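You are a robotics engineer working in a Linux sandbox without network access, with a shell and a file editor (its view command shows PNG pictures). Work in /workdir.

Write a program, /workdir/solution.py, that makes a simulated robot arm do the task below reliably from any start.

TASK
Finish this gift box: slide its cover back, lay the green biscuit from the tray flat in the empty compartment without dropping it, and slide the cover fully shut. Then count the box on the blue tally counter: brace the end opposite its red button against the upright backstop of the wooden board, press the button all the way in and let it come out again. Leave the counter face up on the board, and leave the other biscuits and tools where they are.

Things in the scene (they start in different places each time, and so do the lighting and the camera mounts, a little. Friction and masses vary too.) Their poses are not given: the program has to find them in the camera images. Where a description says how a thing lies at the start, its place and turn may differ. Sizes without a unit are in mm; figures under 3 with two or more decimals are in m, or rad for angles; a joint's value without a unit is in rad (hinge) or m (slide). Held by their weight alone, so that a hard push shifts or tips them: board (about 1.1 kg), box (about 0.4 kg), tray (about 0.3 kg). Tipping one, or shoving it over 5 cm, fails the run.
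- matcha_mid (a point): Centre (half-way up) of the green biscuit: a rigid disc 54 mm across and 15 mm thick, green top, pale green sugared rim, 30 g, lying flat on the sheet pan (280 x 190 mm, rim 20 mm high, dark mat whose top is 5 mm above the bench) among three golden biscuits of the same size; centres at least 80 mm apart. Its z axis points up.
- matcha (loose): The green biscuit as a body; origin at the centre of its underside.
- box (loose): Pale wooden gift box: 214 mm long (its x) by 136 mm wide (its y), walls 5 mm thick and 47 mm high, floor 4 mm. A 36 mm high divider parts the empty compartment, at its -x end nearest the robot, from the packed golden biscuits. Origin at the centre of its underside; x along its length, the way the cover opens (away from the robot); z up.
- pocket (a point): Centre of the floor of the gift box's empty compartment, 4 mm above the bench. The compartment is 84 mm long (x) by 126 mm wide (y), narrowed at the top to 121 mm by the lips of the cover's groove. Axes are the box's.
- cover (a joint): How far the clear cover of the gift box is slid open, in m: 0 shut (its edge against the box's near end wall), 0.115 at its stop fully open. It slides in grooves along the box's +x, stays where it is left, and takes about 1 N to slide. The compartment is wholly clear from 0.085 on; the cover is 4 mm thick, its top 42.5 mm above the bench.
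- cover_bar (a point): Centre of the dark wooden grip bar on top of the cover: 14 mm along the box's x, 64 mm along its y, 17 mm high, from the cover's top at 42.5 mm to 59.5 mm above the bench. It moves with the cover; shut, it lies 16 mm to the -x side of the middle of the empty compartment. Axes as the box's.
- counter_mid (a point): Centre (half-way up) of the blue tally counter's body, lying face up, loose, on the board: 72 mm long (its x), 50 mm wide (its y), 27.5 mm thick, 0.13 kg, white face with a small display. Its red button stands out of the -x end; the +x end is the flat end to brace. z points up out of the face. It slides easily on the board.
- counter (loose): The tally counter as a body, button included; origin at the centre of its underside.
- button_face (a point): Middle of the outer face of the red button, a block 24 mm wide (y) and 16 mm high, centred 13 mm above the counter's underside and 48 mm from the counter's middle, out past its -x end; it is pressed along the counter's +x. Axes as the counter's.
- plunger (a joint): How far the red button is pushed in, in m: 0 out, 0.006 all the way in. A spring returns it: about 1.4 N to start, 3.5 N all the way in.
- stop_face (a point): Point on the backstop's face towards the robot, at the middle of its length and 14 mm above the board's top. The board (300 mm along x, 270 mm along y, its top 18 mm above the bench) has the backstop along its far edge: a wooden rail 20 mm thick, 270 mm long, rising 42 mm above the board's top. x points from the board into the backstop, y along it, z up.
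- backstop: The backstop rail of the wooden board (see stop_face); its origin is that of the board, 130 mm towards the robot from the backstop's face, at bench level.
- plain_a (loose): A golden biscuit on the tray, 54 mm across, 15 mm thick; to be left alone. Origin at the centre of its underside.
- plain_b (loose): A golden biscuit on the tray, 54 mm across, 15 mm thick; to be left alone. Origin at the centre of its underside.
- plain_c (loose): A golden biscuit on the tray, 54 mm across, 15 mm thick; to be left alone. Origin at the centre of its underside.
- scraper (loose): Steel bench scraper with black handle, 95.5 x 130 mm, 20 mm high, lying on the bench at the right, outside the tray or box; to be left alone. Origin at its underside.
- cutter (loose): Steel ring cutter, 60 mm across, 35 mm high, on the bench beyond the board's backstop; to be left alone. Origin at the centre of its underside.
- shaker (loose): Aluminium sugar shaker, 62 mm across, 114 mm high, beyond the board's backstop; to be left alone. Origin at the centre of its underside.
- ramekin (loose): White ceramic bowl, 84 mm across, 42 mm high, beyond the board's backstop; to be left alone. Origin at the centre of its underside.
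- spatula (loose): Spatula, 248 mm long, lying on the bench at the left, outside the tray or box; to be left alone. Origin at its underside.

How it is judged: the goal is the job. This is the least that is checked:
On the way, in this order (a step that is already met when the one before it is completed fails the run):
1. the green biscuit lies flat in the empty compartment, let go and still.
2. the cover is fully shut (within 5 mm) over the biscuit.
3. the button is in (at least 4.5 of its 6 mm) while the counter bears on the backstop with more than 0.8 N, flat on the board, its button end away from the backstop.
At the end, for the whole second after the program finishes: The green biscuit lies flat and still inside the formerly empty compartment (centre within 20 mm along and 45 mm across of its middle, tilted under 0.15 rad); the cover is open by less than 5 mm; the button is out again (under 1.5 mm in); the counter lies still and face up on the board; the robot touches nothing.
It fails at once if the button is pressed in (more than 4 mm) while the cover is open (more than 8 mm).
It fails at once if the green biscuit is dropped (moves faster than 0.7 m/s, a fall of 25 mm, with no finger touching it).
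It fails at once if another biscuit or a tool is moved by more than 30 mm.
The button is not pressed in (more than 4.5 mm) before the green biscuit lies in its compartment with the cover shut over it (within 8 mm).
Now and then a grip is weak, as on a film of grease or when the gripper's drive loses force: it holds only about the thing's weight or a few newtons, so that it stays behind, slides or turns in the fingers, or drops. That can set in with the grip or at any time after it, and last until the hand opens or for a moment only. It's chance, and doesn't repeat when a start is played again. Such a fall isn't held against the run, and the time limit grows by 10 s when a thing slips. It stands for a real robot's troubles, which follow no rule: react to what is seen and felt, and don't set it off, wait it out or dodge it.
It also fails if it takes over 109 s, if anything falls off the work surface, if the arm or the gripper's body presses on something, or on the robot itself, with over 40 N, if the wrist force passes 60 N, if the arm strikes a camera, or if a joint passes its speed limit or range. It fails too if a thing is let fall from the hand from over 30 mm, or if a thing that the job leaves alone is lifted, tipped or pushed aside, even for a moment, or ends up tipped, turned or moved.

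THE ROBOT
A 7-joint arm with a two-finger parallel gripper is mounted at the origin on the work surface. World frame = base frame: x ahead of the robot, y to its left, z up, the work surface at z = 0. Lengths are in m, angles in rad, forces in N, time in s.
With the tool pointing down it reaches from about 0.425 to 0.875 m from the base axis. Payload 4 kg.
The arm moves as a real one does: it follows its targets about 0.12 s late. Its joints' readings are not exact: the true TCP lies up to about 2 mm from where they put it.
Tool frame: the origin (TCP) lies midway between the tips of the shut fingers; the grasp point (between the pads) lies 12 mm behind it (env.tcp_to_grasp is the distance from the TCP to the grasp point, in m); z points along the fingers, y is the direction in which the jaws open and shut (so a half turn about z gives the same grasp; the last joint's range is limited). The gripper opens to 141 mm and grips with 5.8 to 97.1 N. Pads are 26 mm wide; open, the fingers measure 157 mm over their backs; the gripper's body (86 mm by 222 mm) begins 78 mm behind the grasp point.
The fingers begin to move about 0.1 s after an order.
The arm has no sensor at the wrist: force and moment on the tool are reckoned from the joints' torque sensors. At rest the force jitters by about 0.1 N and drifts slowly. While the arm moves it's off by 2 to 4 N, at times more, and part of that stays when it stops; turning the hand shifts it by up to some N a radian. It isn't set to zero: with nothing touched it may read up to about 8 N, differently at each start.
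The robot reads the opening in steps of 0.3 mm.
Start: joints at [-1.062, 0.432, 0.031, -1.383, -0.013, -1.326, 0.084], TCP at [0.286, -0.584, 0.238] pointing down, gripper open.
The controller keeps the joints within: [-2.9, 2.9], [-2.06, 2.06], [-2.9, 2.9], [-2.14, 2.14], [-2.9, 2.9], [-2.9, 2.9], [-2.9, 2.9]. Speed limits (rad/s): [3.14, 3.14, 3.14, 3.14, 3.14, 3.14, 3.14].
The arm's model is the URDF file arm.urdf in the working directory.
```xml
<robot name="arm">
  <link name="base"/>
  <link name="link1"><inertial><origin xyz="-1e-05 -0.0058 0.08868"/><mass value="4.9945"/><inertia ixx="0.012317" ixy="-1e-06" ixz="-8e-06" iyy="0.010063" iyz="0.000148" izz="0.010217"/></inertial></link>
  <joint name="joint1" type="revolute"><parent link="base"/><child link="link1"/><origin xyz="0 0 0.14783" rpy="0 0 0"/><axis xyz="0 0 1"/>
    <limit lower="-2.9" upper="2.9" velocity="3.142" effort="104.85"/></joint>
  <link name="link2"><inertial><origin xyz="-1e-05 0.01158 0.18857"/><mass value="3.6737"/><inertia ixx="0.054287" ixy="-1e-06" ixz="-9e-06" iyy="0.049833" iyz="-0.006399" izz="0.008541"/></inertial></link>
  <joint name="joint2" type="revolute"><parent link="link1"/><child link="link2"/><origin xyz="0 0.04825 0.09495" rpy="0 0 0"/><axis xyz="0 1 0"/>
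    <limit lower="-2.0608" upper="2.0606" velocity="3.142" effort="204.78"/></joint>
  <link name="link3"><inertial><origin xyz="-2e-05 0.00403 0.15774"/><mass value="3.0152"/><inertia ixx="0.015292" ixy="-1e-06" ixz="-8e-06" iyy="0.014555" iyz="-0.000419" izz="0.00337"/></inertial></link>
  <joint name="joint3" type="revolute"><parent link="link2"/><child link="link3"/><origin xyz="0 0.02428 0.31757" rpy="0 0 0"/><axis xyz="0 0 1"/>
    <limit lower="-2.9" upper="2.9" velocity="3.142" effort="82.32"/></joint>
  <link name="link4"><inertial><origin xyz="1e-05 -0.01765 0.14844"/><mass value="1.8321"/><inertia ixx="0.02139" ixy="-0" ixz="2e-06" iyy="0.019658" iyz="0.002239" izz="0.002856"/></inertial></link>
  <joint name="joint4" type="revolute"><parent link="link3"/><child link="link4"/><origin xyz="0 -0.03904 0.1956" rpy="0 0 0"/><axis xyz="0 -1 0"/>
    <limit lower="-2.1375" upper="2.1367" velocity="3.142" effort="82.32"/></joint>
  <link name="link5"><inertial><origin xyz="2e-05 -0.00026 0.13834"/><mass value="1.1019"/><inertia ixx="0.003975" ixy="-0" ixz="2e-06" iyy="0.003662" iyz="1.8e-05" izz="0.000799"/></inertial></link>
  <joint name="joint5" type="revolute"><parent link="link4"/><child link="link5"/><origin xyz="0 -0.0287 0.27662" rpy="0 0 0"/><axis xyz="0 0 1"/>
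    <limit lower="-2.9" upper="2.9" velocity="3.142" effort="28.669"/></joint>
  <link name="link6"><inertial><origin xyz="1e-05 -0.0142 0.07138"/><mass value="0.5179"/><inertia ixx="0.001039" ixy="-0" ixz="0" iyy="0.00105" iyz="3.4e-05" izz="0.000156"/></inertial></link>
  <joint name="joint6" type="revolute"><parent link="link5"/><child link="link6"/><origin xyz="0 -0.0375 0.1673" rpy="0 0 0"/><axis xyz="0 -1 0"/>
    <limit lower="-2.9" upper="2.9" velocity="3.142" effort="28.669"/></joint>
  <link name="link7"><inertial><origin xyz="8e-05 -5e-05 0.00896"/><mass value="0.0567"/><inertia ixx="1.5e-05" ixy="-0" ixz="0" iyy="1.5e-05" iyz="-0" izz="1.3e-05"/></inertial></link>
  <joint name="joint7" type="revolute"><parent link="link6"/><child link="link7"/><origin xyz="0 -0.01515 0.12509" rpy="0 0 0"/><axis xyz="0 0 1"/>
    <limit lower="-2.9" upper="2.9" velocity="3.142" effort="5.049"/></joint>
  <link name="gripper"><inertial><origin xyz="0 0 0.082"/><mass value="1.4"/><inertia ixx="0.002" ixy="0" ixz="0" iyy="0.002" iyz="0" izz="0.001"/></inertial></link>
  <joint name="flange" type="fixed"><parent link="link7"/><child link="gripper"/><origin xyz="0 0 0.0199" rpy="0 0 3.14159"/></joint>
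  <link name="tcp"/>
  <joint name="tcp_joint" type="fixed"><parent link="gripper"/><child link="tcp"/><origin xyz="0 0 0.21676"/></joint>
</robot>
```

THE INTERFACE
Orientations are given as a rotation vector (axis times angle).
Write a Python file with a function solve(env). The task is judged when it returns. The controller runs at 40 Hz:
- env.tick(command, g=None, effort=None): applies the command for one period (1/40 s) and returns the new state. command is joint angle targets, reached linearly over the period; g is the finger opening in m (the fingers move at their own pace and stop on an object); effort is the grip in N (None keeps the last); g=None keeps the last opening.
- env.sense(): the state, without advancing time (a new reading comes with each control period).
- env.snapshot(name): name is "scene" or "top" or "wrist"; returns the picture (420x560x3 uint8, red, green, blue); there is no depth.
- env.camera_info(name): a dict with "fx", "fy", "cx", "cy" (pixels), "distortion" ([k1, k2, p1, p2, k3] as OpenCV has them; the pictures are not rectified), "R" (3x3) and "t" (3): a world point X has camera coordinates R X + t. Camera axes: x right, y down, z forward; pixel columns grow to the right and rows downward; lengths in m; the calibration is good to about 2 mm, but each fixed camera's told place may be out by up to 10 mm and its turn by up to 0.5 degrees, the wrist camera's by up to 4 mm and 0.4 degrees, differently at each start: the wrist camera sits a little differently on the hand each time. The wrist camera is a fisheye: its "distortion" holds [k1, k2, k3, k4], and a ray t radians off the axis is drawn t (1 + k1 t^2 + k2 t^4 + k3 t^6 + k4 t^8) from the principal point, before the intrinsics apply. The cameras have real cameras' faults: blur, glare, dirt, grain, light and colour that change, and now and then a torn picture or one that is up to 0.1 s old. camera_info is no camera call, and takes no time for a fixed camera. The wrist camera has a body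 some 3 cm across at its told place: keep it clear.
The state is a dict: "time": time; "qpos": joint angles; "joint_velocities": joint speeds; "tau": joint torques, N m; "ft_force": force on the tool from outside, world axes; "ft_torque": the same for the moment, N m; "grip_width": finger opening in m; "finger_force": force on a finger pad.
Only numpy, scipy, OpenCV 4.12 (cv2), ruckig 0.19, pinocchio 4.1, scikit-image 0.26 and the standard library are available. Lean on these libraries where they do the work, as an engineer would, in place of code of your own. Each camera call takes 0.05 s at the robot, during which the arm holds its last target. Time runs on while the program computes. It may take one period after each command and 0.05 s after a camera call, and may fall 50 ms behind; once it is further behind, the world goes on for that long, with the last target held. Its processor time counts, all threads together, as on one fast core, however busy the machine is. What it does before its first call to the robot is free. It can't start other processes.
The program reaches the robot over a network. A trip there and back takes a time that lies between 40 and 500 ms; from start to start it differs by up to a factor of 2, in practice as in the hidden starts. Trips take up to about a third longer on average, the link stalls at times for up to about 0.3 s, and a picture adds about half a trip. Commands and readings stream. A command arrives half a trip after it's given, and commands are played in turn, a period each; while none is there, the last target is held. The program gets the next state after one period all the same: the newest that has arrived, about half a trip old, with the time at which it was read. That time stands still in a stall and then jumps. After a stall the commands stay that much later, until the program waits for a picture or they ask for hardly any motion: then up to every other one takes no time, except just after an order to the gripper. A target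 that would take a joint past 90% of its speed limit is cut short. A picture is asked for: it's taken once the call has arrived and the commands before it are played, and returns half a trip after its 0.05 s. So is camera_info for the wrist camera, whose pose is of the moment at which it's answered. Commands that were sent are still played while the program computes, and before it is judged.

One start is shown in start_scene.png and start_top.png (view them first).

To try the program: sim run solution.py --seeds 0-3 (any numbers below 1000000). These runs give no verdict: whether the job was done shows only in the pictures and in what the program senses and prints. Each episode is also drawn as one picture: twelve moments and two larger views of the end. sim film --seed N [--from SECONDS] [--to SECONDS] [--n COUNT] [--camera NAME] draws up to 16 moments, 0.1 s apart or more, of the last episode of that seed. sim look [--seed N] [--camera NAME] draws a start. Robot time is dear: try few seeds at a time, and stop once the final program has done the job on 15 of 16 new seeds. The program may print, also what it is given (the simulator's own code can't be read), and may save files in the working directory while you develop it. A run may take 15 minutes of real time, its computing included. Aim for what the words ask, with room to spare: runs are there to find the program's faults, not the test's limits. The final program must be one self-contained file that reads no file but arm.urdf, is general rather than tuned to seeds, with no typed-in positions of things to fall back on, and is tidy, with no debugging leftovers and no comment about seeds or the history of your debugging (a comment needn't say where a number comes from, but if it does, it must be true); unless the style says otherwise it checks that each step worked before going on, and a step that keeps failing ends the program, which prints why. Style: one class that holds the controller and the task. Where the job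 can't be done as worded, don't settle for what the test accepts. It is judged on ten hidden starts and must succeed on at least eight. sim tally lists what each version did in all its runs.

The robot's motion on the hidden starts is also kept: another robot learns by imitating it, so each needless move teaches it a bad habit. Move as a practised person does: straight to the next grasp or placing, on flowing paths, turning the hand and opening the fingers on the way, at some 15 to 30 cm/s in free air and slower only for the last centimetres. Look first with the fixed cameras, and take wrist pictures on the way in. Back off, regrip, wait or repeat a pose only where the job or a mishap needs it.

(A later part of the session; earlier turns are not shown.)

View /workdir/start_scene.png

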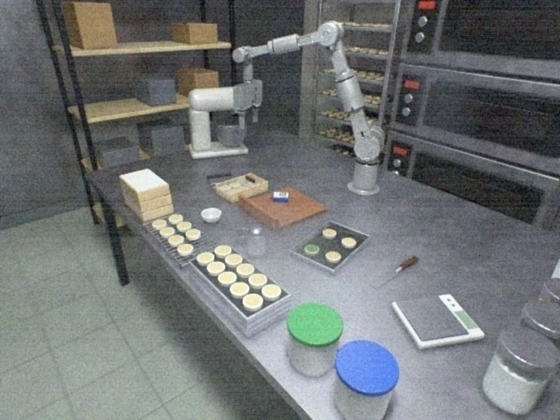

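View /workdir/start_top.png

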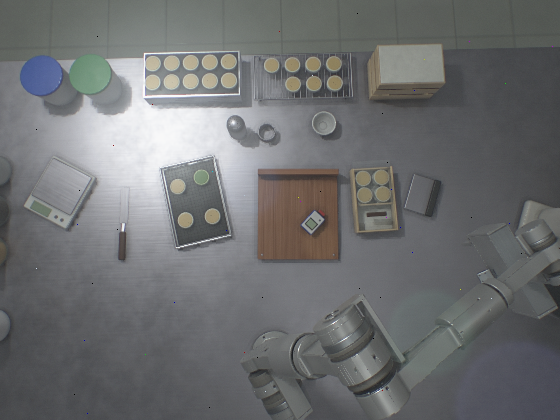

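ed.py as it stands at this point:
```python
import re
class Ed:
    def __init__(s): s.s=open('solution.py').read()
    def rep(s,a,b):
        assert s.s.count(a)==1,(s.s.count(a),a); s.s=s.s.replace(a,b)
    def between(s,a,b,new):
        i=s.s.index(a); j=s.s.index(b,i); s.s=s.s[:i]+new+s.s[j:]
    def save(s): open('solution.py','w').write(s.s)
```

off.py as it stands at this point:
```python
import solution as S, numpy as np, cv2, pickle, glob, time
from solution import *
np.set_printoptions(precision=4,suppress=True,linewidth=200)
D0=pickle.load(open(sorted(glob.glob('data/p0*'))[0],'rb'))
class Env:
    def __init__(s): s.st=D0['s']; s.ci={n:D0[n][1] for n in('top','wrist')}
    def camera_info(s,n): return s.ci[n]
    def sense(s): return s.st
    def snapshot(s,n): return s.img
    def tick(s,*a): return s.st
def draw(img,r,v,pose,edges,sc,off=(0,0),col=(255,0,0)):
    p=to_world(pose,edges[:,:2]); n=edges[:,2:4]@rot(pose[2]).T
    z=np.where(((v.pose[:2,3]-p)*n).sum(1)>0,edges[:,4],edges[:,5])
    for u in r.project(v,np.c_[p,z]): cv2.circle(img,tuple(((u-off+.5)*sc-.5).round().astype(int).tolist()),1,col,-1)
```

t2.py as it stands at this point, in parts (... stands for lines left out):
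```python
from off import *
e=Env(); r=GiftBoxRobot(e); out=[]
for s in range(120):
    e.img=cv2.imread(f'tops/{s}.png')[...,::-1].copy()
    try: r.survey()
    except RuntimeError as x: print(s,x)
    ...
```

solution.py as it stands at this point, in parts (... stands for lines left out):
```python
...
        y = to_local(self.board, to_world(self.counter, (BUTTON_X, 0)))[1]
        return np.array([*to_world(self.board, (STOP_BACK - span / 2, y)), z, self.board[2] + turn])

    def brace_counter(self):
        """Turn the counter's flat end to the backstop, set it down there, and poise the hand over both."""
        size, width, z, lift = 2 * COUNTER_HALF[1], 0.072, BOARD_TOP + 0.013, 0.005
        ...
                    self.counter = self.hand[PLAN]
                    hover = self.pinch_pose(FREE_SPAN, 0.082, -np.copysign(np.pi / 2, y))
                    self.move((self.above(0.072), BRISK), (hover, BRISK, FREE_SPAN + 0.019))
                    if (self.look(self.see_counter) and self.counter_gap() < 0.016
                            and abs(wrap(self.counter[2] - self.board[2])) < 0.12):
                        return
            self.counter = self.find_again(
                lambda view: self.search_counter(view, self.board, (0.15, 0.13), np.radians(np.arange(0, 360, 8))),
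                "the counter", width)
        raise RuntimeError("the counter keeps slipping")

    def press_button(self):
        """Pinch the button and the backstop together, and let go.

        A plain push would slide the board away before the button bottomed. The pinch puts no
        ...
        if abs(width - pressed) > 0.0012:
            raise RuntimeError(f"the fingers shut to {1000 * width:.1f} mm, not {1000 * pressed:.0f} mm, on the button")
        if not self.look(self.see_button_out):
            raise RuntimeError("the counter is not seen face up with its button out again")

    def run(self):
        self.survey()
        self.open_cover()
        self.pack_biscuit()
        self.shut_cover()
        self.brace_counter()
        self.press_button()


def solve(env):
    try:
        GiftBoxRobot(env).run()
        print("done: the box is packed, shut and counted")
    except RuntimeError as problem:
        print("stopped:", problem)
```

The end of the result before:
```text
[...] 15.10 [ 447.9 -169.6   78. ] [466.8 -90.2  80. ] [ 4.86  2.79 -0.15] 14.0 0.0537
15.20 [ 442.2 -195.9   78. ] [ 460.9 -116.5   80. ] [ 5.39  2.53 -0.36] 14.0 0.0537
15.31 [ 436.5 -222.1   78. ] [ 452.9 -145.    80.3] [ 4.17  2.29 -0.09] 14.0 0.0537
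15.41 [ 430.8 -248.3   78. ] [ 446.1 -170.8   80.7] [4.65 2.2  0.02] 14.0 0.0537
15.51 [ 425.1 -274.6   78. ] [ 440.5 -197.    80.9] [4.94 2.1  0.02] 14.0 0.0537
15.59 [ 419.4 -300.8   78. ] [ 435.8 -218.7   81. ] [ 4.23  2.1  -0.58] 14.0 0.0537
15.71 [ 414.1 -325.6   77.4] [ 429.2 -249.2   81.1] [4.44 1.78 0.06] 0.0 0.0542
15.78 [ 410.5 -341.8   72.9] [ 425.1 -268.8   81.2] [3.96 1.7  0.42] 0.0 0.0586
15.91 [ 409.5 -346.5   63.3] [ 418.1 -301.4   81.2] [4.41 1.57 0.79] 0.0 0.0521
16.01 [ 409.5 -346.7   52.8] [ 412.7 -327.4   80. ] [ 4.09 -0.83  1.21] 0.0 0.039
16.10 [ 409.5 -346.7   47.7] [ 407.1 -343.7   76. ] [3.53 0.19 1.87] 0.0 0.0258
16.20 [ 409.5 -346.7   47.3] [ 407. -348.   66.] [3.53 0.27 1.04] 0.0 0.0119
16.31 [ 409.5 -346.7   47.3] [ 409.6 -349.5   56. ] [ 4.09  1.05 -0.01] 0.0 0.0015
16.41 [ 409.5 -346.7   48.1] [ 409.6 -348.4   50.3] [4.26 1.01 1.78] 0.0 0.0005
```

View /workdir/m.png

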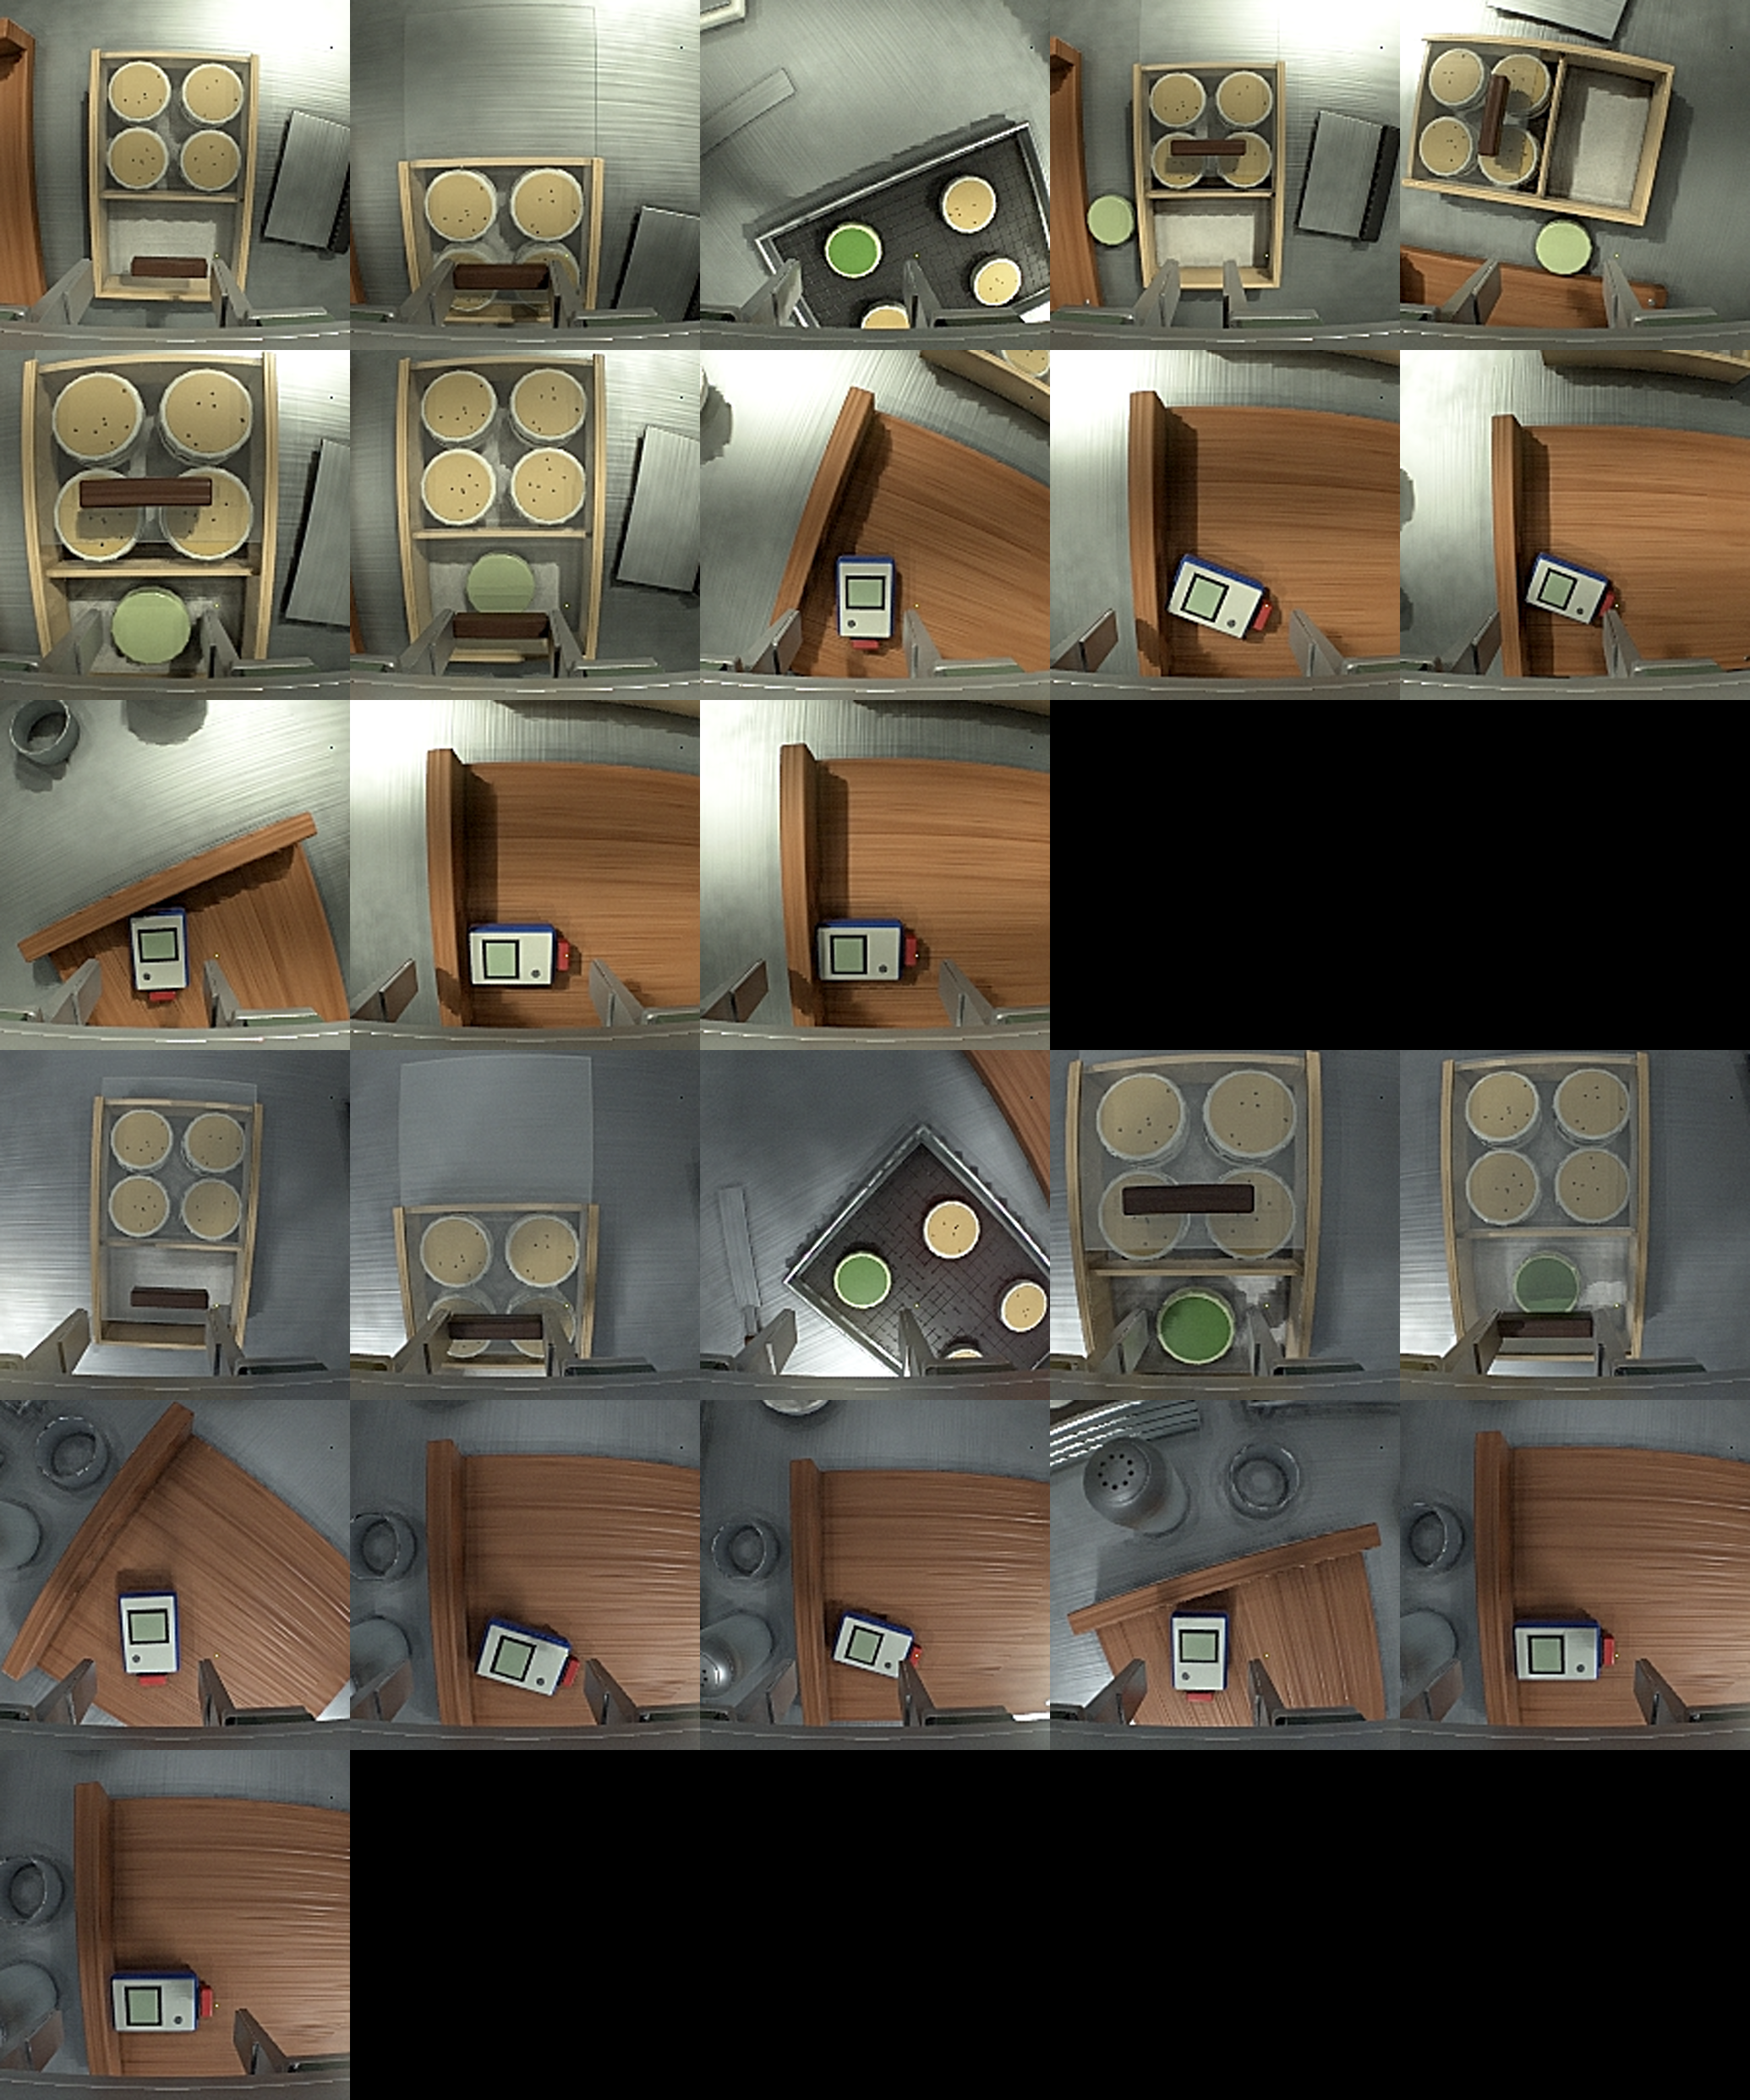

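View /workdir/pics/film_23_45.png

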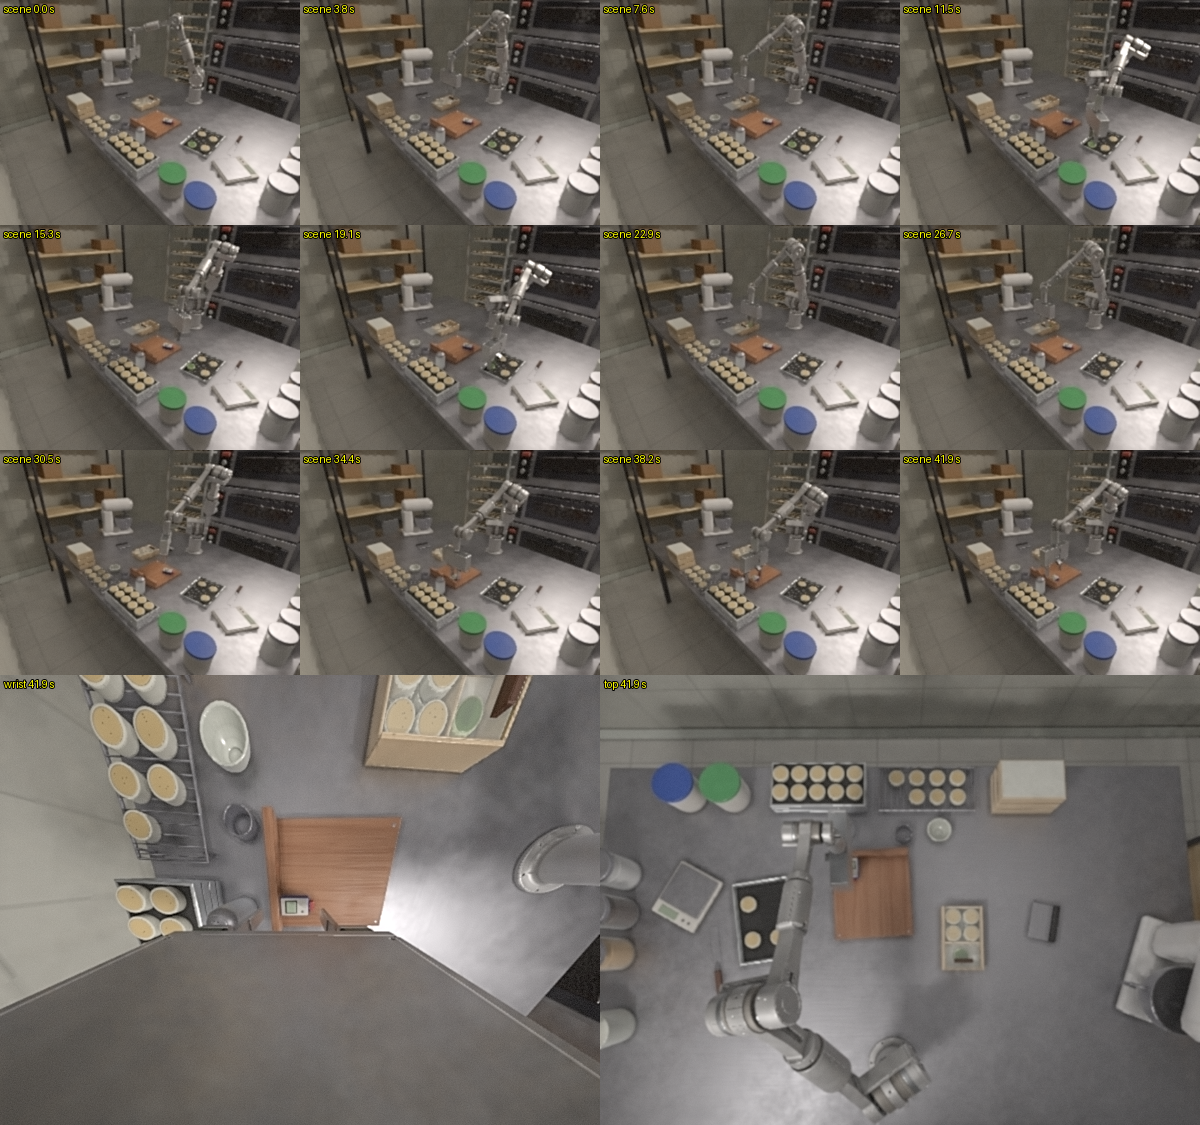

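```bash
cd /workdir; python - <<'E'
from ed import Ed
e=Ed()
e.rep("""                    if (self.look(self.see_counter) and self.counter_gap() < 0.016
                            and abs(wrap(self.counter[2] - self.board[2])) < 0.12):
                        return
""","""                    if self.look(self.see_counter):
                        if self.counter_gap() < 0.016 and abs(wrap(self.counter[2] - self.board[2])) < 0.12:
                            return
                        print("the counter slid in the fingers; setting it straight")
                        continue
""")
e.rep("""        self.open_cover()
        self.pack_biscuit()
        self.shut_cover()
        self.brace_counter()
        self.press_button()
""","""        self.open_cover()
        print(f"cover opened to {1000 * self.opening:.0f} mm")
        self.pack_biscuit()
        x, y = 1000 * to_local(shifted(self.box, POCKET_X), self.biscuit[:2])
        print(f"biscuit laid ({x:.0f}, {y:.0f}) mm from the compartment's middle")
        self.shut_cover()
        print(f"cover shut, seen at {1000 * self.opening:.1f} mm")
        self.brace_counter()
        travel = self.press_button()
        print(f"button pressed {1000 * travel:.1f} mm and out again")
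""")
e.rep("""            raise RuntimeError("the counter is not seen face up with its button out again")
""","""            raise RuntimeError("the counter is not seen face up with its button out again")
        return FREE_SPAN - width
""")
e.rep('"""Pinch the button and the backstop together, and let go.','"""Pinch the button and the backstop together, let go, and return how far the button went in.')
e.rep("""        print("done: the box is packed, shut and counted")\n""","")
e.save()
E
cat > t4.py <<'E'
from off import *
e=Env(); r=GiftBoxRobot(e); o=[]
for s in range(0,120,2):
    e.img=cv2.imread(f'tops/{s}.png')[...,::-1].copy(); r.survey(); v=r.top_view(); r.hide(v,r.biscuit,(.05,.05),.02)
    o.append(r.search(v,*WORKSPACE,.025,green,biscuit_pattern,(.036,.036),.004)[0])
print(np.sort(o)[-8:]); o=[]
for p in glob.glob('data/r_*'):
    D=pickle.load(open(p,'rb'))
    for s in D['shots']:
        if s['name']=='wrist' and s['phase']=='brace_counter':
            r.mount=s['mount']; e.img=s['img']; e.st=s['st']; v=r.wrist_view(0); r.hide(v,s['pre']['box'],(.14,.1),.03)
            o.append(r.search(v,*WORKSPACE,.025,green,biscuit_pattern,(.036,.036),.004)[0])
print(np.sort(o)[-8:])
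E
python t4.py; cat solution.py; awk 'length>120' solution.py
```

```text
[0.5531 0.5638 0.5674 0.5925 0.5992 0.6067 0.6241 0.6379]
[0.581  0.5818 0.5907 0.5924 0.6022 0.6239 0.6331 0.6602]
"""Pack the green biscuit into the gift box, shut it, and count it on the tally counter.

The top camera finds everything roughly; the wrist camera refines each thing just before it
is touched. A pose on the bench is (x, y, yaw). A hand pose is (x, y, z, yaw) with the tool
pointing down; yaw is the heading of the tool's x axis, the side the wrist camera is on.
"""
from types import SimpleNamespace

import cv2
import numpy as np
import pinocchio as pin
from scipy.ndimage import convolve1d, gaussian_filter1d

# Motion
DT = 1 / 40
FAST, BRISK, SLOW = 0.27, 0.15, 0.05                   # m/s
TURN_RATE = 1.8                                        # rad/s
BLEND = 15                                             # periods over which corners are rounded
INNER_REACH = 0.44                                     # paths bend round the base at this radius
SWING, TWIST_MIDDLE = -0.55, 0.50                      # joint 3; middle of the range of azimuth less yaw
FOLDED, WRIST_RISE, WRIST_TO_TCP = 0.448, 0.119, 0.362  # least shoulder-to-wrist distance; wrist over shoulder at z = 0
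ARM_GIVE = 0.004                                       # how far the arm stops short when sliding the cover
TRAVEL_Z, LOOK_Z = 0.078, 0.095
TRIES = 4
WORKSPACE = np.array([0.55, 0, 0]), (0.30, 0.60)       # middle and half size of the bench in reach

# Hand
PAD_HALF, FINGER = 0.013, 0.008                        # half a pad's width, a finger's thickness
BODY_HALF = (0.043, 0.111)
BODY_ROW = 243                                         # the hand hides the wrist picture below it

# Box, in its own frame
POCKET_X, POCKET_FLOOR, WALL_TOP = -0.060, 0.004, 0.047
COVER_TOP, COVER_CLEAR, COVER_OPEN, COVER_STOP = 0.0425, 0.085, 0.100, 0.115
BAR_SHUT_X, BAR_HALF, BAR_TOP = -0.076, (0.007, 0.032), 0.0595
BAR_WIDTH = 0.082                                      # finger opening round the bar's ends
PACKED = [(x, y) for x in (0.0155, 0.0725) for y in (-0.0305, 0.0305)]

# Biscuits and tray
BISCUIT_R, BISCUIT_TOP_R, BISCUIT_H = 0.027, 0.0237, 0.015
TRAY_HALF, TRAY_MAT, TRAY_RIM = (0.140, 0.095), 0.005, 0.020

# Board and counter, in their own frames
BOARD_HALF, BOARD_TOP = (0.150, 0.135), 0.018
STOP_X, STOP_BACK, STOP_TOP = 0.130, 0.150, 0.060
COUNTER_HALF, COUNTER_TOP = (0.036, 0.025), BOARD_TOP + 0.0275
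FACE_HALF, DISPLAY_X = (0.0335, 0.0222), 0.008
BEZEL_HALF, DISPLAY_HALF = (0.015, 0.017), (0.012, 0.014)
BUTTON_X, BUTTON_TOP, BUTTON_TRAVEL = -0.048, BOARD_TOP + 0.021, 0.006
FREE_SPAN = STOP_BACK - STOP_X + COUNTER_HALF[0] - BUTTON_X    # backstop's back to the braced counter's button

PLAN = [0, 1, 3]                                       # the part of a hand pose that is a pose on the bench
CORNERS = np.array([(-1, -1), (-1, 1), (1, 1), (1, -1)])


def rot(angle):
    return np.array([[np.cos(angle), -np.sin(angle)], [np.sin(angle), np.cos(angle)]])


def wrap(angle):
    return (angle + np.pi) % (2 * np.pi) - np.pi


def to_world(pose, xy):
    return np.asarray(xy) @ rot(pose[2]).T + pose[:2]


def to_local(pose, xy):
    return (np.asarray(xy) - pose[:2]) @ rot(pose[2])


def shifted(pose, x, y=0.0):
    """The pose moved along its own axes."""
    return np.array([*to_world(pose, (x, y)), pose[2]])


def hand_at(pose, x, z):
    """The hand pose on a thing's x axis, facing along it."""
    return np.array([*to_world(pose, (x, 0.0)), z, pose[2]])


def grid(half, step):
    axes = [np.arange(-n, n + 1) * step for n in np.ceil(np.divide(half, step))]
    return np.stack(np.meshgrid(*axes, indexing="ij"), -1)


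def rect_distance(p, half, centre=(0.0, 0.0)):
    """Signed distance from points to a rectangle, negative inside."""
    d = np.abs(p - centre) - half
    return np.linalg.norm(np.maximum(d, 0), axis=-1) + np.minimum(d.max(-1), 0)


def in_rect(p, half, x=0.0):
    return (np.abs(p[..., 0] - x) < half[0]) & (np.abs(p[..., 1]) < half[1])


def in_disc(p, radius, centre=(0.0, 0.0)):
    return np.hypot(p[..., 0] - centre[0], p[..., 1] - centre[1]) < radius


# What stands out in each thing's picture, from white-balanced red, green and blue.

def orange(r, g, b):
    return np.clip(r - g, 0, 40)


def warm(r, g, b):
    return r - b


def any_colour(r, g, b):
    return np.dstack([(r + g + b) / 3, r - b])


def green(r, g, b):
    return np.maximum(g - np.maximum(r, b), 0)


def white(r, g, b):
    return (g + b) / 2


def dark(r, g, b):
    return -60 * np.log(g + b + 40)


def red(r, g, b):
    return 255 * np.minimum(r - g, r - 2 * g + b) / (r + g + b + 30)


# Patterns of the things seen from above, for the rough search.

def counter_pattern(p):
    return (1.0 * in_rect(p, FACE_HALF) - in_rect(p, BEZEL_HALF, DISPLAY_X)
            + 0.65 * in_rect(p, DISPLAY_HALF, DISPLAY_X))


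def board_pattern(p):
    return in_rect(p, BOARD_HALF)


def biscuit_pattern(p):
    return in_disc(p, BISCUIT_TOP_R)


# Outlines of the things, for the fine fit. A row is a point, the normal along which the
# colour falls, and the heights of the foot and the top of the face that it lies on.

def line_edge(start, end, normal, foot, top):
    count = max(round(np.hypot(*np.subtract(end, start)) / 0.005), 2)
    points = np.linspace(start, end, count + 2)[1:-1]
    return np.hstack([points, np.tile([*normal, foot, top], (count, 1))])


def rect_edges(half, foot, top, x=0.0, sign=1):
    a, b = half
    return np.vstack([line_edge((x + s * a, -b), (x + s * a, b), (s * sign, 0), foot, top) for s in (-1, 1)]
                     + [line_edge((x - a, s * b), (x + a, s * b), (0, s * sign), foot, top) for s in (-1, 1)])


def disc_edges(centre, radius, z):
    angles = np.linspace(0, 2 * np.pi, 24, endpoint=False)
    normals = np.c_[np.cos(angles), np.sin(angles)]
    return np.hstack([centre + radius * normals, normals, np.full((len(angles), 2), z)])


BOX_EDGES = np.vstack(
    [line_edge((-0.107, s * 0.068), (0.107, s * 0.068), (0, s), 0, WALL_TOP) for s in (-1, 1)]
    + [line_edge((-0.102, s * 0.0605), (-0.018, s * 0.0605), (0, s), WALL_TOP, WALL_TOP) for s in (-1, 1)]
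    + [line_edge((-0.107, -0.068), (-0.107, 0.068), (-1, 0), 0, WALL_TOP),
       line_edge((0.107, -0.060), (0.107, 0.060), (1, 0), 0, 0.038)]
    + [line_edge((x, -0.060), (x, 0.060), (1, 0), 0.036, 0.036) for x in (-0.018, -0.014)]
    + [disc_edges(centre, 0.0265, 0.034) for centre in PACKED])
BAR_EDGES = rect_edges(BAR_HALF, COVER_TOP, BAR_TOP)
BOARD_EDGES = np.vstack(
    [line_edge((-0.150, s * 0.135), (0.110, s * 0.135), (0, s), 0, BOARD_TOP) for s in (-1, 1)]
    + [line_edge((-0.150, -0.135), (-0.150, 0.135), (-1, 0), 0, BOARD_TOP),
       line_edge((0.150, -0.135), (0.150, 0.135), (1, 0), 0, STOP_TOP)])
COUNTER_EDGES = np.vstack([rect_edges(FACE_HALF, COUNTER_TOP, COUNTER_TOP),
                           rect_edges(BEZEL_HALF, COUNTER_TOP, COUNTER_TOP, DISPLAY_X, -1),
                           rect_edges(DISPLAY_HALF, COUNTER_TOP, COUNTER_TOP, DISPLAY_X)])
BUTTON_EDGES = line_edge((BUTTON_X, -0.012), (BUTTON_X, 0.012), (-1, 0), BUTTON_TOP, BUTTON_TOP)


class GiftBoxRobot:
    """The arm's controller, its sight and the task."""

    def __init__(self, env):
        self.env = env
        self.model = pin.buildModelFromUrdf("arm.urdf")
        self.data = self.model.createData()
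        self.tcp = self.model.getFrameId("tcp")
        self.top_camera = env.camera_info("top")
        self.wrist_camera = env.camera_info("wrist")
        self.state = env.sense()
        self.q = np.array(self.state["qpos"])
        self.start_swing, self.ticks = self.q[2], 0
        tool = self.forward(self.q)
        self.hand = np.array([*tool[:3, 3], np.arctan2(tool[1, 0], tool[0, 0])])
        self.home = self.hand.copy()
        self.mount = np.linalg.inv(tool) @ self.camera_pose(self.wrist_camera)
        self.box = self.board = self.counter = self.tray = self.biscuit = None
        self.golden = []
        self.opening = 0.0

    # ------------------------------------------------------------------ motion

    def forward(self, q):
        pin.framesForwardKinematics(self.model, self.data, np.asarray(q))
        return self.data.oMf[self.tcp].homogeneous.copy()

    def inverse(self, hand, q):
        """Joint angles for a hand pose, near q.

        The elbow is carried to one side, which lets the hand come nearer the base, and swings
        further as the last joint nears the end of its range. Nearer still, the tool leans.
        """
        azimuth = np.arctan2(hand[1], hand[0])
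        eased = (1 - np.cos(np.pi * min(self.ticks * DT / 2.5, 1))) / 2
        swing = ((1 - eased) * self.start_swing + eased * SWING
                 - 0.15 * np.logaddexp(0, 4 * (azimuth - hand[3] - 2.5)))
        nearest = np.sqrt(max(FOLDED ** 2 - (hand[2] + WRIST_RISE) ** 2, 0))
        lean = max(nearest - np.hypot(hand[0], hand[1]), 0) / WRIST_TO_TCP
        c, s = np.cos(hand[3]), np.sin(hand[3])
        goal = (pin.exp3(lean * np.array([-np.sin(azimuth), np.cos(azimuth), 0]))
                @ np.array([[c, s, 0], [s, -c, 0], [0, 0, -1]]))
        for _ in range(3):
            tool = self.forward(q)
            error = np.r_[hand[:3] - tool[:3, 3], pin.log3(goal @ tool[:3, :3].T), swing - q[2]]
            jacobian = pin.computeFrameJacobian(self.model, self.data, q, self.tcp, pin.LOCAL_WORLD_ALIGNED)
            jacobian = np.vstack([jacobian, np.eye(7)[2]])
            q = q + np.linalg.solve(jacobian.T @ jacobian + 1e-7 * np.eye(7), jacobian.T @ error)
        return np.clip(q, self.model.lowerPositionLimit + 0.02, self.model.upperPositionLimit - 0.02)

    def step(self, hand, width=None, effort=None):
        self.hand = np.array(hand)
        self.q = self.inverse(self.hand, self.q)
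        self.ticks += 1
        self.state = self.env.tick(self.q, width, effort)

    def hold(self, seconds, width=None):
        for i in range(round(seconds / DT)):
            self.step(self.hand, None if i else width)

    def move(self, *legs, until=None):
        """Flow through legs (hand pose, speed[, finger opening ordered as the leg begins]).

        If until() turns true on the way, the hand brakes along its path and True is returned.
        """
        path, orders = [self.hand], {}
        for goal, speed, *width in legs:
            start, goal = path[-1], np.asarray(goal, float)
            if width:
                orders[len(path) - 1 + (BLEND // 2 if len(path) > 1 else 0)] = width[0]
            line = np.linspace(start, goal, 50)
            radius = np.hypot(line[:, 0], line[:, 1])
            line[:, :2] *= np.maximum(min(INNER_REACH, radius[0], radius[-1]) / radius, 1)[:, None]
            steps = np.diff(line, axis=0)
            times = np.r_[0, np.cumsum(np.maximum(np.linalg.norm(steps[:, :3], axis=1) / speed,
                                                  np.abs(steps[:, 3]) / TURN_RATE) + 1e-9)]
            ticks = np.linspace(0, times[-1], int(np.ceil(times[-1] / DT)) + 1)[1:]
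            path.extend(np.column_stack([np.interp(ticks, times, column) for column in line.T]))
        window = np.hanning(BLEND + 2)[1:-1]
        path = np.pad(path, ((BLEND // 2, BLEND // 2), (0, 0)), mode="edge")
        path = convolve1d(path, window / window.sum(), axis=0, mode="nearest")[1:]
        for i, hand in enumerate(path):
            self.step(hand, orders.get(i))
            if until and until():
                for k in i + np.cumsum(np.linspace(1, 0, 9)[1:]):
                    self.step([np.interp(k, np.arange(len(path)), column) for column in path.T])
                return True
        return False

    def glide(self, goal, width_from, width_to, seconds, effort=None):
        """Shift the hand a little and work the fingers in step with it."""
        start = self.hand
        for share in (1 - np.cos(np.linspace(0, np.pi, round(seconds / DT) + 1)[1:])) / 2:
            self.step(start + share * (goal - start), width_from + share * (width_to - width_from), effort)

    def above(self, z):
        """The present hand pose at another height."""
        return np.array([self.hand[0], self.hand[1], z, self.hand[3]])

    def travel(self, goal, width):
        """Rise clear of everything, cross over while setting the fingers, and ease in to goal."""
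        start = self.above(max(self.hand[2], TRAVEL_Z))
        away = np.linalg.norm(goal[:3] - start[:3])
        near = goal + (start - goal) * min(0.015 / (away + 1e-9), 0.1)
        self.move((start, BRISK), (near, FAST, width), (goal, 0.08))

    def grip(self, size, effort):
        """Shut the fingers; true if they stop on something of the given size."""
        self.step(self.hand, 0.0, effort)
        for _ in range(round(2.0 / DT)):
            self.step(self.hand)
            if self.state["finger_force"] > 0.5 * effort or self.state["grip_width"] < size - 0.006:
                break
            if abs(self.state["grip_width"] - size) < 0.001 and self.state["finger_force"] > 0:
                break
        return not self.lost(size)

    def lost(self, size):
        return self.state["grip_width"] < size - 0.006

    # ------------------------------------------------------------------- sight

    @staticmethod
    def camera_pose(info):
        pose = np.eye(4)
        pose[:3, :3] = np.transpose(info["R"])
        pose[:3, 3] = -pose[:3, :3] @ info["t"]
        return pose

    @staticmethod
    def project(view, points):
        """Pixels of world points."""
        c = (points - view.pose[:3, 3]) @ view.pose[:3, :3]
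        k, radius = view.info["distortion"], np.hypot(c[..., 0], c[..., 1]) + 1e-9
        if view.fisheye:
            angle = np.arctan2(radius, c[..., 2])
            scale = angle * np.polyval([k[3], k[2], k[1], k[0], 1], angle ** 2) / radius
        else:
            scale = np.polyval([k[4], k[1], k[0], 1], (radius / c[..., 2]) ** 2) / c[..., 2]
        focal, centre = (view.info["fx"], view.info["fy"]), (view.info["cx"], view.info["cy"])
        return (c[..., :2] * scale[..., None] * focal + centre).astype(np.float32)

    def top_view(self):
        picture = self.env.snapshot("top")
        self.state = self.env.sense()
        view = SimpleNamespace(info=self.top_camera, pose=self.camera_pose(self.top_camera), fisheye=False)
        return self.develop(view, picture, np.ones(picture.shape[:2], np.float32))

    def wrist_view(self, settle=0.2):
        """A wrist picture once the arm has caught up, with the hand masked out of it."""
        self.hold(settle)
        picture = self.env.snapshot("wrist")
        self.state = self.env.sense()
        tool = self.forward(self.state["qpos"])
        view = SimpleNamespace(info=self.wrist_camera, pose=tool @ self.mount, fisheye=True)
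        visible = np.ones(picture.shape[:2], np.float32)
        visible[BODY_ROW:] = 0
        inner = self.state["grip_width"] / 2
        for side in (-1, 1):
            corners = np.array([(x, side * y, z) for x in (-PAD_HALF - 0.002, PAD_HALF + 0.002)
< truncated lines 347-542 >
            return False
        self.box, self.opening = box, opening
        return True

    def see_biscuit(self, view, reach):
        """Refine the green biscuit's position; its height follows from what it lies on."""
        biscuit = self.biscuit
        for span in (reach, 0.015):
            z = self.support(biscuit[:2]) + BISCUIT_H
            score, biscuit = self.search(view, biscuit, (span, span), z, green, biscuit_pattern, (0.034, 0.034), 0.002)
        if score < 0.62:
            return False
        self.biscuit[:2] = self.fit(view, biscuit, disc_edges((0, 0), BISCUIT_TOP_R, z), dark, (0.0025, 0.002))[1][:2]
        return True

    def see_counter(self, view, reach):
        """Refine the poses of the counter and the board."""
        board = self.search_outline(view, self.board, (reach, reach), BOARD_EDGES, warm, 0.005,
                                    np.radians(np.arange(-6, 7, 2)))[1]
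        board_share, board = self.fit(view, board, BOARD_EDGES, warm, (0.010, 0.006, 0.004), large=True)
        turns = np.arange(-20, 21, 4) if reach < 0.05 else np.arange(0, 360, 6)
        score, counter = self.search_counter(view, self.counter, (reach, reach), np.radians(turns))
        share, counter = self.fit(view, counter, COUNTER_EDGES, white, (0.0025, 0.0015, 0.0015))
        if board_share < 0.45 or score < 0.55 or share < 0.6:
            return False
        self.counter, self.board = counter, board
        return True

    def see_button_out(self, view, reach):
        """Whether the counter lies face up with its button's face back in its place."""
        if not self.see_counter(view, reach):
            return False
        button = self.fit(view, self.counter, BUTTON_EDGES, red, (0.006, 0.002))[1]
        return to_local(self.counter, button[:2])[0] < BUTTON_TRAVEL / 2

    # ------------------------------------------------------------ the surroundings

    def solids(self, xy):
        """(signed distance from the points, height of its top) of each solid on the bench."""
        tray, box, board = (to_local(pose, xy) for pose in (self.tray, self.box, self.board))
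        pan, case = rect_distance(tray, TRAY_HALF), rect_distance(box, (0.107, 0.068))
        pocket = rect_distance(box, (0.042, 0.0605), (POCKET_X, 0))
        return [(pan, TRAY_MAT), (np.maximum(pan, -pan - 0.006), TRAY_RIM),
                *((np.linalg.norm(tray - c, axis=-1) - BISCUIT_R, TRAY_MAT + BISCUIT_H) for c in self.golden),
                (case, POCKET_FLOOR), (np.maximum(case, -pocket), COVER_TOP),
                (np.maximum(case, -case - 0.0075), WALL_TOP),
                (rect_distance(box, BAR_HALF, (BAR_SHUT_X + self.opening, 0)), BAR_TOP),
                (rect_distance(board, BOARD_HALF), BOARD_TOP),
                (rect_distance(board, (0.010, 0.135), (STOP_X + 0.010, 0)), STOP_TOP),
                (rect_distance(to_local(self.counter, xy), COUNTER_HALF), COUNTER_TOP)]

    def support(self, xy):
        """Height of the surface at a point."""
        return max([0.0] + [top for distance, top in self.solids(xy) if distance < 0])

    def biscuit_grasp(self, width):
        """The hand pose round the biscuit that leaves the fingers room for the least turning,
        and keeps the gripper's body from the tall things beyond the backstop."""
        z = self.support(self.biscuit[:2]) + 0.0035
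        fingers = np.array([(x, side * (width / 2 + y)) for side in (-1, 1) for y in (0, FINGER)
                            for x in np.linspace(-PAD_HALF, PAD_HALF, 5)])
        turns = np.radians(np.arange(-90, 91, 5))
        points = np.array([to_world([*self.biscuit[:2], self.box[2] + turn], fingers) for turn in turns])
        room = np.min([distance for distance, top in self.solids(points) if top > z], axis=(0, 2))
        body = CORNERS * BODY_HALF
        bodies = np.array([to_world([*self.biscuit[:2], self.box[2] + turn], body) for turn in turns])
        beyond_stop = rect_distance(to_local(self.board, bodies), (0.3, 0.3), (STOP_BACK + 0.3, 0))
        overhang = np.maximum(-beyond_stop, 0).max(1)
        best = np.argmax(np.minimum(room, 0.014) - 0.002 * np.abs(turns) - 0.08 * overhang)
        if room[best] < 0:
            z = max(self.support(point) for point in points[best]) + 0.0035
        return np.array([*self.biscuit[:2], z, self.box[2] + turns[best]])

    # -------------------------------------------------------------------- task

    def slide_cover(self, goal, arrived, approach=()):
        """Slide the cover by its bar towards an opening, until arrived() says it is there.

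        The box holds the bench no harder than it holds the cover, so the hand bears down all
        the way: it sinks past the lightly gripped bar, and the pads' friction limits the load.
        """
        size, z = 2 * BAR_HALF[1], BAR_TOP - 0.0065
        for _ in range(TRIES):
            grasp = hand_at(self.box, BAR_SHUT_X + self.opening, z)
            self.move(*approach, (grasp + (0, 0, 0.014, 0), 0.1), (grasp, SLOW))
            if self.grip(size, 6):
                way = np.sign(goal - self.opening)
                end = BAR_SHUT_X + goal + way * ARM_GIVE
                slipped = self.move((grasp - (0, 0, 0.0025, 0), 0.012),
                                    (hand_at(self.box, end - way * 0.006, z - 0.006), 0.1),
                                    (hand_at(self.box, end, z - 0.0065), 0.03), until=lambda: self.lost(size))
                seen = not slipped and self.look(self.see_box)
                if seen and not arrived() and abs(goal - self.opening) < 0.012:
                    self.move((hand_at(self.hand[PLAN], goal - self.opening, z - 0.007), 0.03))
                    seen = self.look(self.see_box)
                if seen and arrived():
                    self.calibrate()
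                    self.hold(0.15, BAR_WIDTH)
                    return
            print("the cover may not have followed; looking from above")
            self.hold(0.2, BAR_WIDTH)
            self.move((self.above(TRAVEL_Z), BRISK))
            self.look(self.see_box, "the box")
            if arrived():
                return
            approach = [(hand_at(self.box, BAR_SHUT_X + self.opening, TRAVEL_Z), BRISK)]
        raise RuntimeError(f"the cover sticks at {1000 * self.opening:.0f} mm open")

    def calibrate(self):
        """Correct the wrist camera's place by how far to one side it saw the bar that the fingers centre."""
        error = to_local(self.box, self.forward(self.state["qpos"])[:2, 3])[1]
        if abs(error) < 0.008:
            self.mount[1, 3] -= error
            self.box = shifted(self.box, 0, error)

    def open_cover(self):
        self.travel(hand_at(self.box, BAR_SHUT_X + self.opening, LOOK_Z), BAR_WIDTH)
        self.look(self.see_box, "the box")
        self.slide_cover(COVER_OPEN, lambda: self.opening > COVER_CLEAR + 0.005)

    def shut_cover(self):
        over = hand_at(self.box, BAR_SHUT_X + self.opening, TRAVEL_Z)
        self.slide_cover(-0.002, lambda: self.opening < 0.0025,
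                         [(self.above(max(self.hand[2], TRAVEL_Z)), BRISK), (over, 0.18, BAR_WIDTH)])

    def biscuit_packed(self):
        x, y = to_local(self.box, self.biscuit[:2])
        return abs(x - POCKET_X) < 0.017 and abs(y) < 0.038

    def see_packing(self, view, reach):
        self.see_box(view, 0.015)
        return self.see_biscuit(view, 0.02) and self.biscuit_packed()

    def find_again(self, search, what, width):
        """Look for a thing that slipped from where the hand is, and failing that with the arm out of the way."""
        print(f"{what} slipped; looking for it")
        self.hold(0.15, min(self.state["grip_width"] + 0.012, width))
        self.move((self.above(LOOK_Z + 0.03), BRISK))
        for attempt in range(4):
            if attempt == 2:
                self.travel(self.home, width)
            score, pose = search(self.top_view() if attempt else self.wrist_view())
            if score > 0.7:
                return pose
        raise RuntimeError(f"{what} slipped and cannot be found lying face up")

    def pack_biscuit(self):
        """Carry the green biscuit to the empty compartment; fetch it again if it slips."""
        size, width = 2 * BISCUIT_R, 0.072
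        for attempt in range(TRIES):
            hover = self.biscuit_grasp(width)
            hover[2] = max(LOOK_Z, hover[2] + 0.06)
            self.travel(hover, width)
            rough = self.biscuit.copy()
            self.look(self.see_biscuit, "the green biscuit")
            if attempt == 0:
                self.tray[:2] += self.biscuit[:2] - rough[:2]
            elif self.biscuit_packed():
                return
            grasp = self.biscuit_grasp(width)
            self.move((grasp + (0, 0, 0.032, 0), BRISK), (grasp + (0, 0, 0.008, 0), 0.1), (grasp, SLOW))
            if self.grip(size, 14):
                height = min(grasp[2] - self.support(self.biscuit[:2]), 0.008)
                place = hand_at(self.box, POCKET_X, POCKET_FLOOR + height)
                if not self.move((grasp + (0, 0, 0.008, 0), 0.08),
                                 (self.above(max(TRAVEL_Z, grasp[2] + 0.02)), BRISK),
                                 (hand_at(self.box, POCKET_X, TRAVEL_Z), FAST),
                                 (place + (0, 0, 0.012, 0), 0.12), (place, 0.035), until=lambda: self.lost(size)):
                    self.hold(0.1)
                    self.hold(0.15, width)
                    self.biscuit = shifted(self.box, POCKET_X)
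                    if self.look(self.see_packing, settle=0.15):
                        return
            self.biscuit = self.find_again(
                lambda view: self.search(view, *WORKSPACE, 0.025, green, biscuit_pattern, (0.036, 0.036), 0.004),
                "the green biscuit", width)
        raise RuntimeError("the green biscuit keeps slipping")

    def counter_grasp(self, z):
        """The hand pose across the counter, turned the shorter way if the last joint allows it."""
        yaw = self.hand[3] + wrap(self.counter[2] - self.hand[3])
        twist = np.arctan2(self.counter[1], self.counter[0]) - yaw - TWIST_MIDDLE
        if abs(twist) > np.pi + (0.12 if abs(yaw - self.hand[3]) < 0.5 else 0):
            yaw += 2 * np.pi * np.sign(twist)
        return np.array([*self.counter[:2], z, yaw])

    def counter_gap(self):
        return STOP_X - to_local(self.board, self.counter[:2])[0] - COUNTER_HALF[0]

    def pinch_pose(self, span, z, turn):
        """The hand pose with the jaws across the backstop, midway along a span from its back towards the button."""
        y = to_local(self.board, to_world(self.counter, (BUTTON_X, 0)))[1]
        return np.array([*to_world(self.board, (STOP_BACK - span / 2, y)), z, self.board[2] + turn])

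    def brace_counter(self):
        """Turn the counter's flat end to the backstop, set it down there, and poise the hand over both."""
        size, width, z, lift = 2 * COUNTER_HALF[1], 0.072, BOARD_TOP + 0.013, 0.005
        for _ in range(TRIES):
            self.travel(self.counter_grasp(LOOK_Z), width)
            self.look(self.see_counter, "the counter")
            grasp = self.counter_grasp(z)
            self.move((grasp + (0, 0, 0.036, 0), BRISK), (grasp + (0, 0, 0.008, 0), 0.1), (grasp, SLOW))
            if self.grip(size, 20):
                y = np.clip(to_local(self.board, self.counter[:2])[1], -0.07, 0.07)
                lane = shifted(self.board, STOP_X - COUNTER_HALF[0], y)
                if not self.move((self.above(z + lift), SLOW), (hand_at(lane, -0.024, z + lift), 0.18),
                                 (hand_at(lane, -0.009, z + lift), SLOW), (hand_at(lane, -0.0035, z), 0.03),
                                 until=lambda: self.lost(size)):
                    self.hold(0.1)
                    self.hold(0.15, width)
                    self.counter = self.hand[PLAN]
                    hover = self.pinch_pose(FREE_SPAN, 0.082, -np.copysign(np.pi / 2, y))
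                    self.move((self.above(0.072), BRISK), (hover, BRISK, FREE_SPAN + 0.019))
                    if self.look(self.see_counter):
                        if self.counter_gap() < 0.016 and abs(wrap(self.counter[2] - self.board[2])) < 0.12:
                            return
                        print("the counter slid in the fingers; setting it straight")
                        continue
            self.counter = self.find_again(
                lambda view: self.search_counter(view, self.board, (0.15, 0.13), np.radians(np.arange(0, 360, 8))),
                "the counter", width)
        raise RuntimeError("the counter keeps slipping")

    def press_button(self):
        """Pinch the button and the backstop together, let go, and return how far the button went in.

        A plain push would slide the board away before the button bottomed. The pinch puts no
        load on the board, and the fingers' opening tells how far in the button is.
        """
        z, pressed = BUTTON_TOP - 0.0072, FREE_SPAN - BUTTON_TRAVEL
        turn = np.copysign(np.pi / 2, self.hand[3] - self.board[2])
        span = FREE_SPAN + max(self.counter_gap(), 0)
        wide = span + 0.015
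        straddle, squeeze = self.pinch_pose(span, z, turn), self.pinch_pose(pressed, z, turn)
        self.move((straddle + (0, 0, 0.038, 0), 0.1, wide), (straddle + (0, 0, 0.008, 0), 0.1), (straddle, 0.04))
        for _ in range(TRIES):
            self.glide(squeeze, wide, pressed - 0.004, 0.6, 8)
            for _ in range(round(1.2 / DT)):
                if self.state["grip_width"] < pressed + 0.0006:
                    break
                self.step(self.hand)
            self.hold(0.15)
            width = self.state["grip_width"]
            self.glide(straddle, pressed, wide, 0.3)
            if width < pressed + 0.0012:
                break
            print("the button did not go all the way in; pressing again")
        self.move((self.above(0.082), BRISK))
        if abs(width - pressed) > 0.0012:
            raise RuntimeError(f"the fingers shut to {1000 * width:.1f} mm, not {1000 * pressed:.0f} mm, on the button")
        if not self.look(self.see_button_out):
            raise RuntimeError("the counter is not seen face up with its button out again")
        return FREE_SPAN - width

    def run(self):
        self.survey()
        self.open_cover()
        print(f"cover opened to {1000 * self.opening:.0f} mm")
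        self.pack_biscuit()
        x, y = 1000 * to_local(shifted(self.box, POCKET_X), self.biscuit[:2])
        print(f"biscuit laid ({x:.0f}, {y:.0f}) mm from the compartment's middle")
        self.shut_cover()
        print(f"cover shut, seen at {1000 * self.opening:.1f} mm")
        self.brace_counter()
        travel = self.press_button()
        print(f"button pressed {1000 * travel:.1f} mm and out again")


def solve(env):
    try:
        GiftBoxRobot(env).run()
    except RuntimeError as problem:
        print("stopped:", problem)
```

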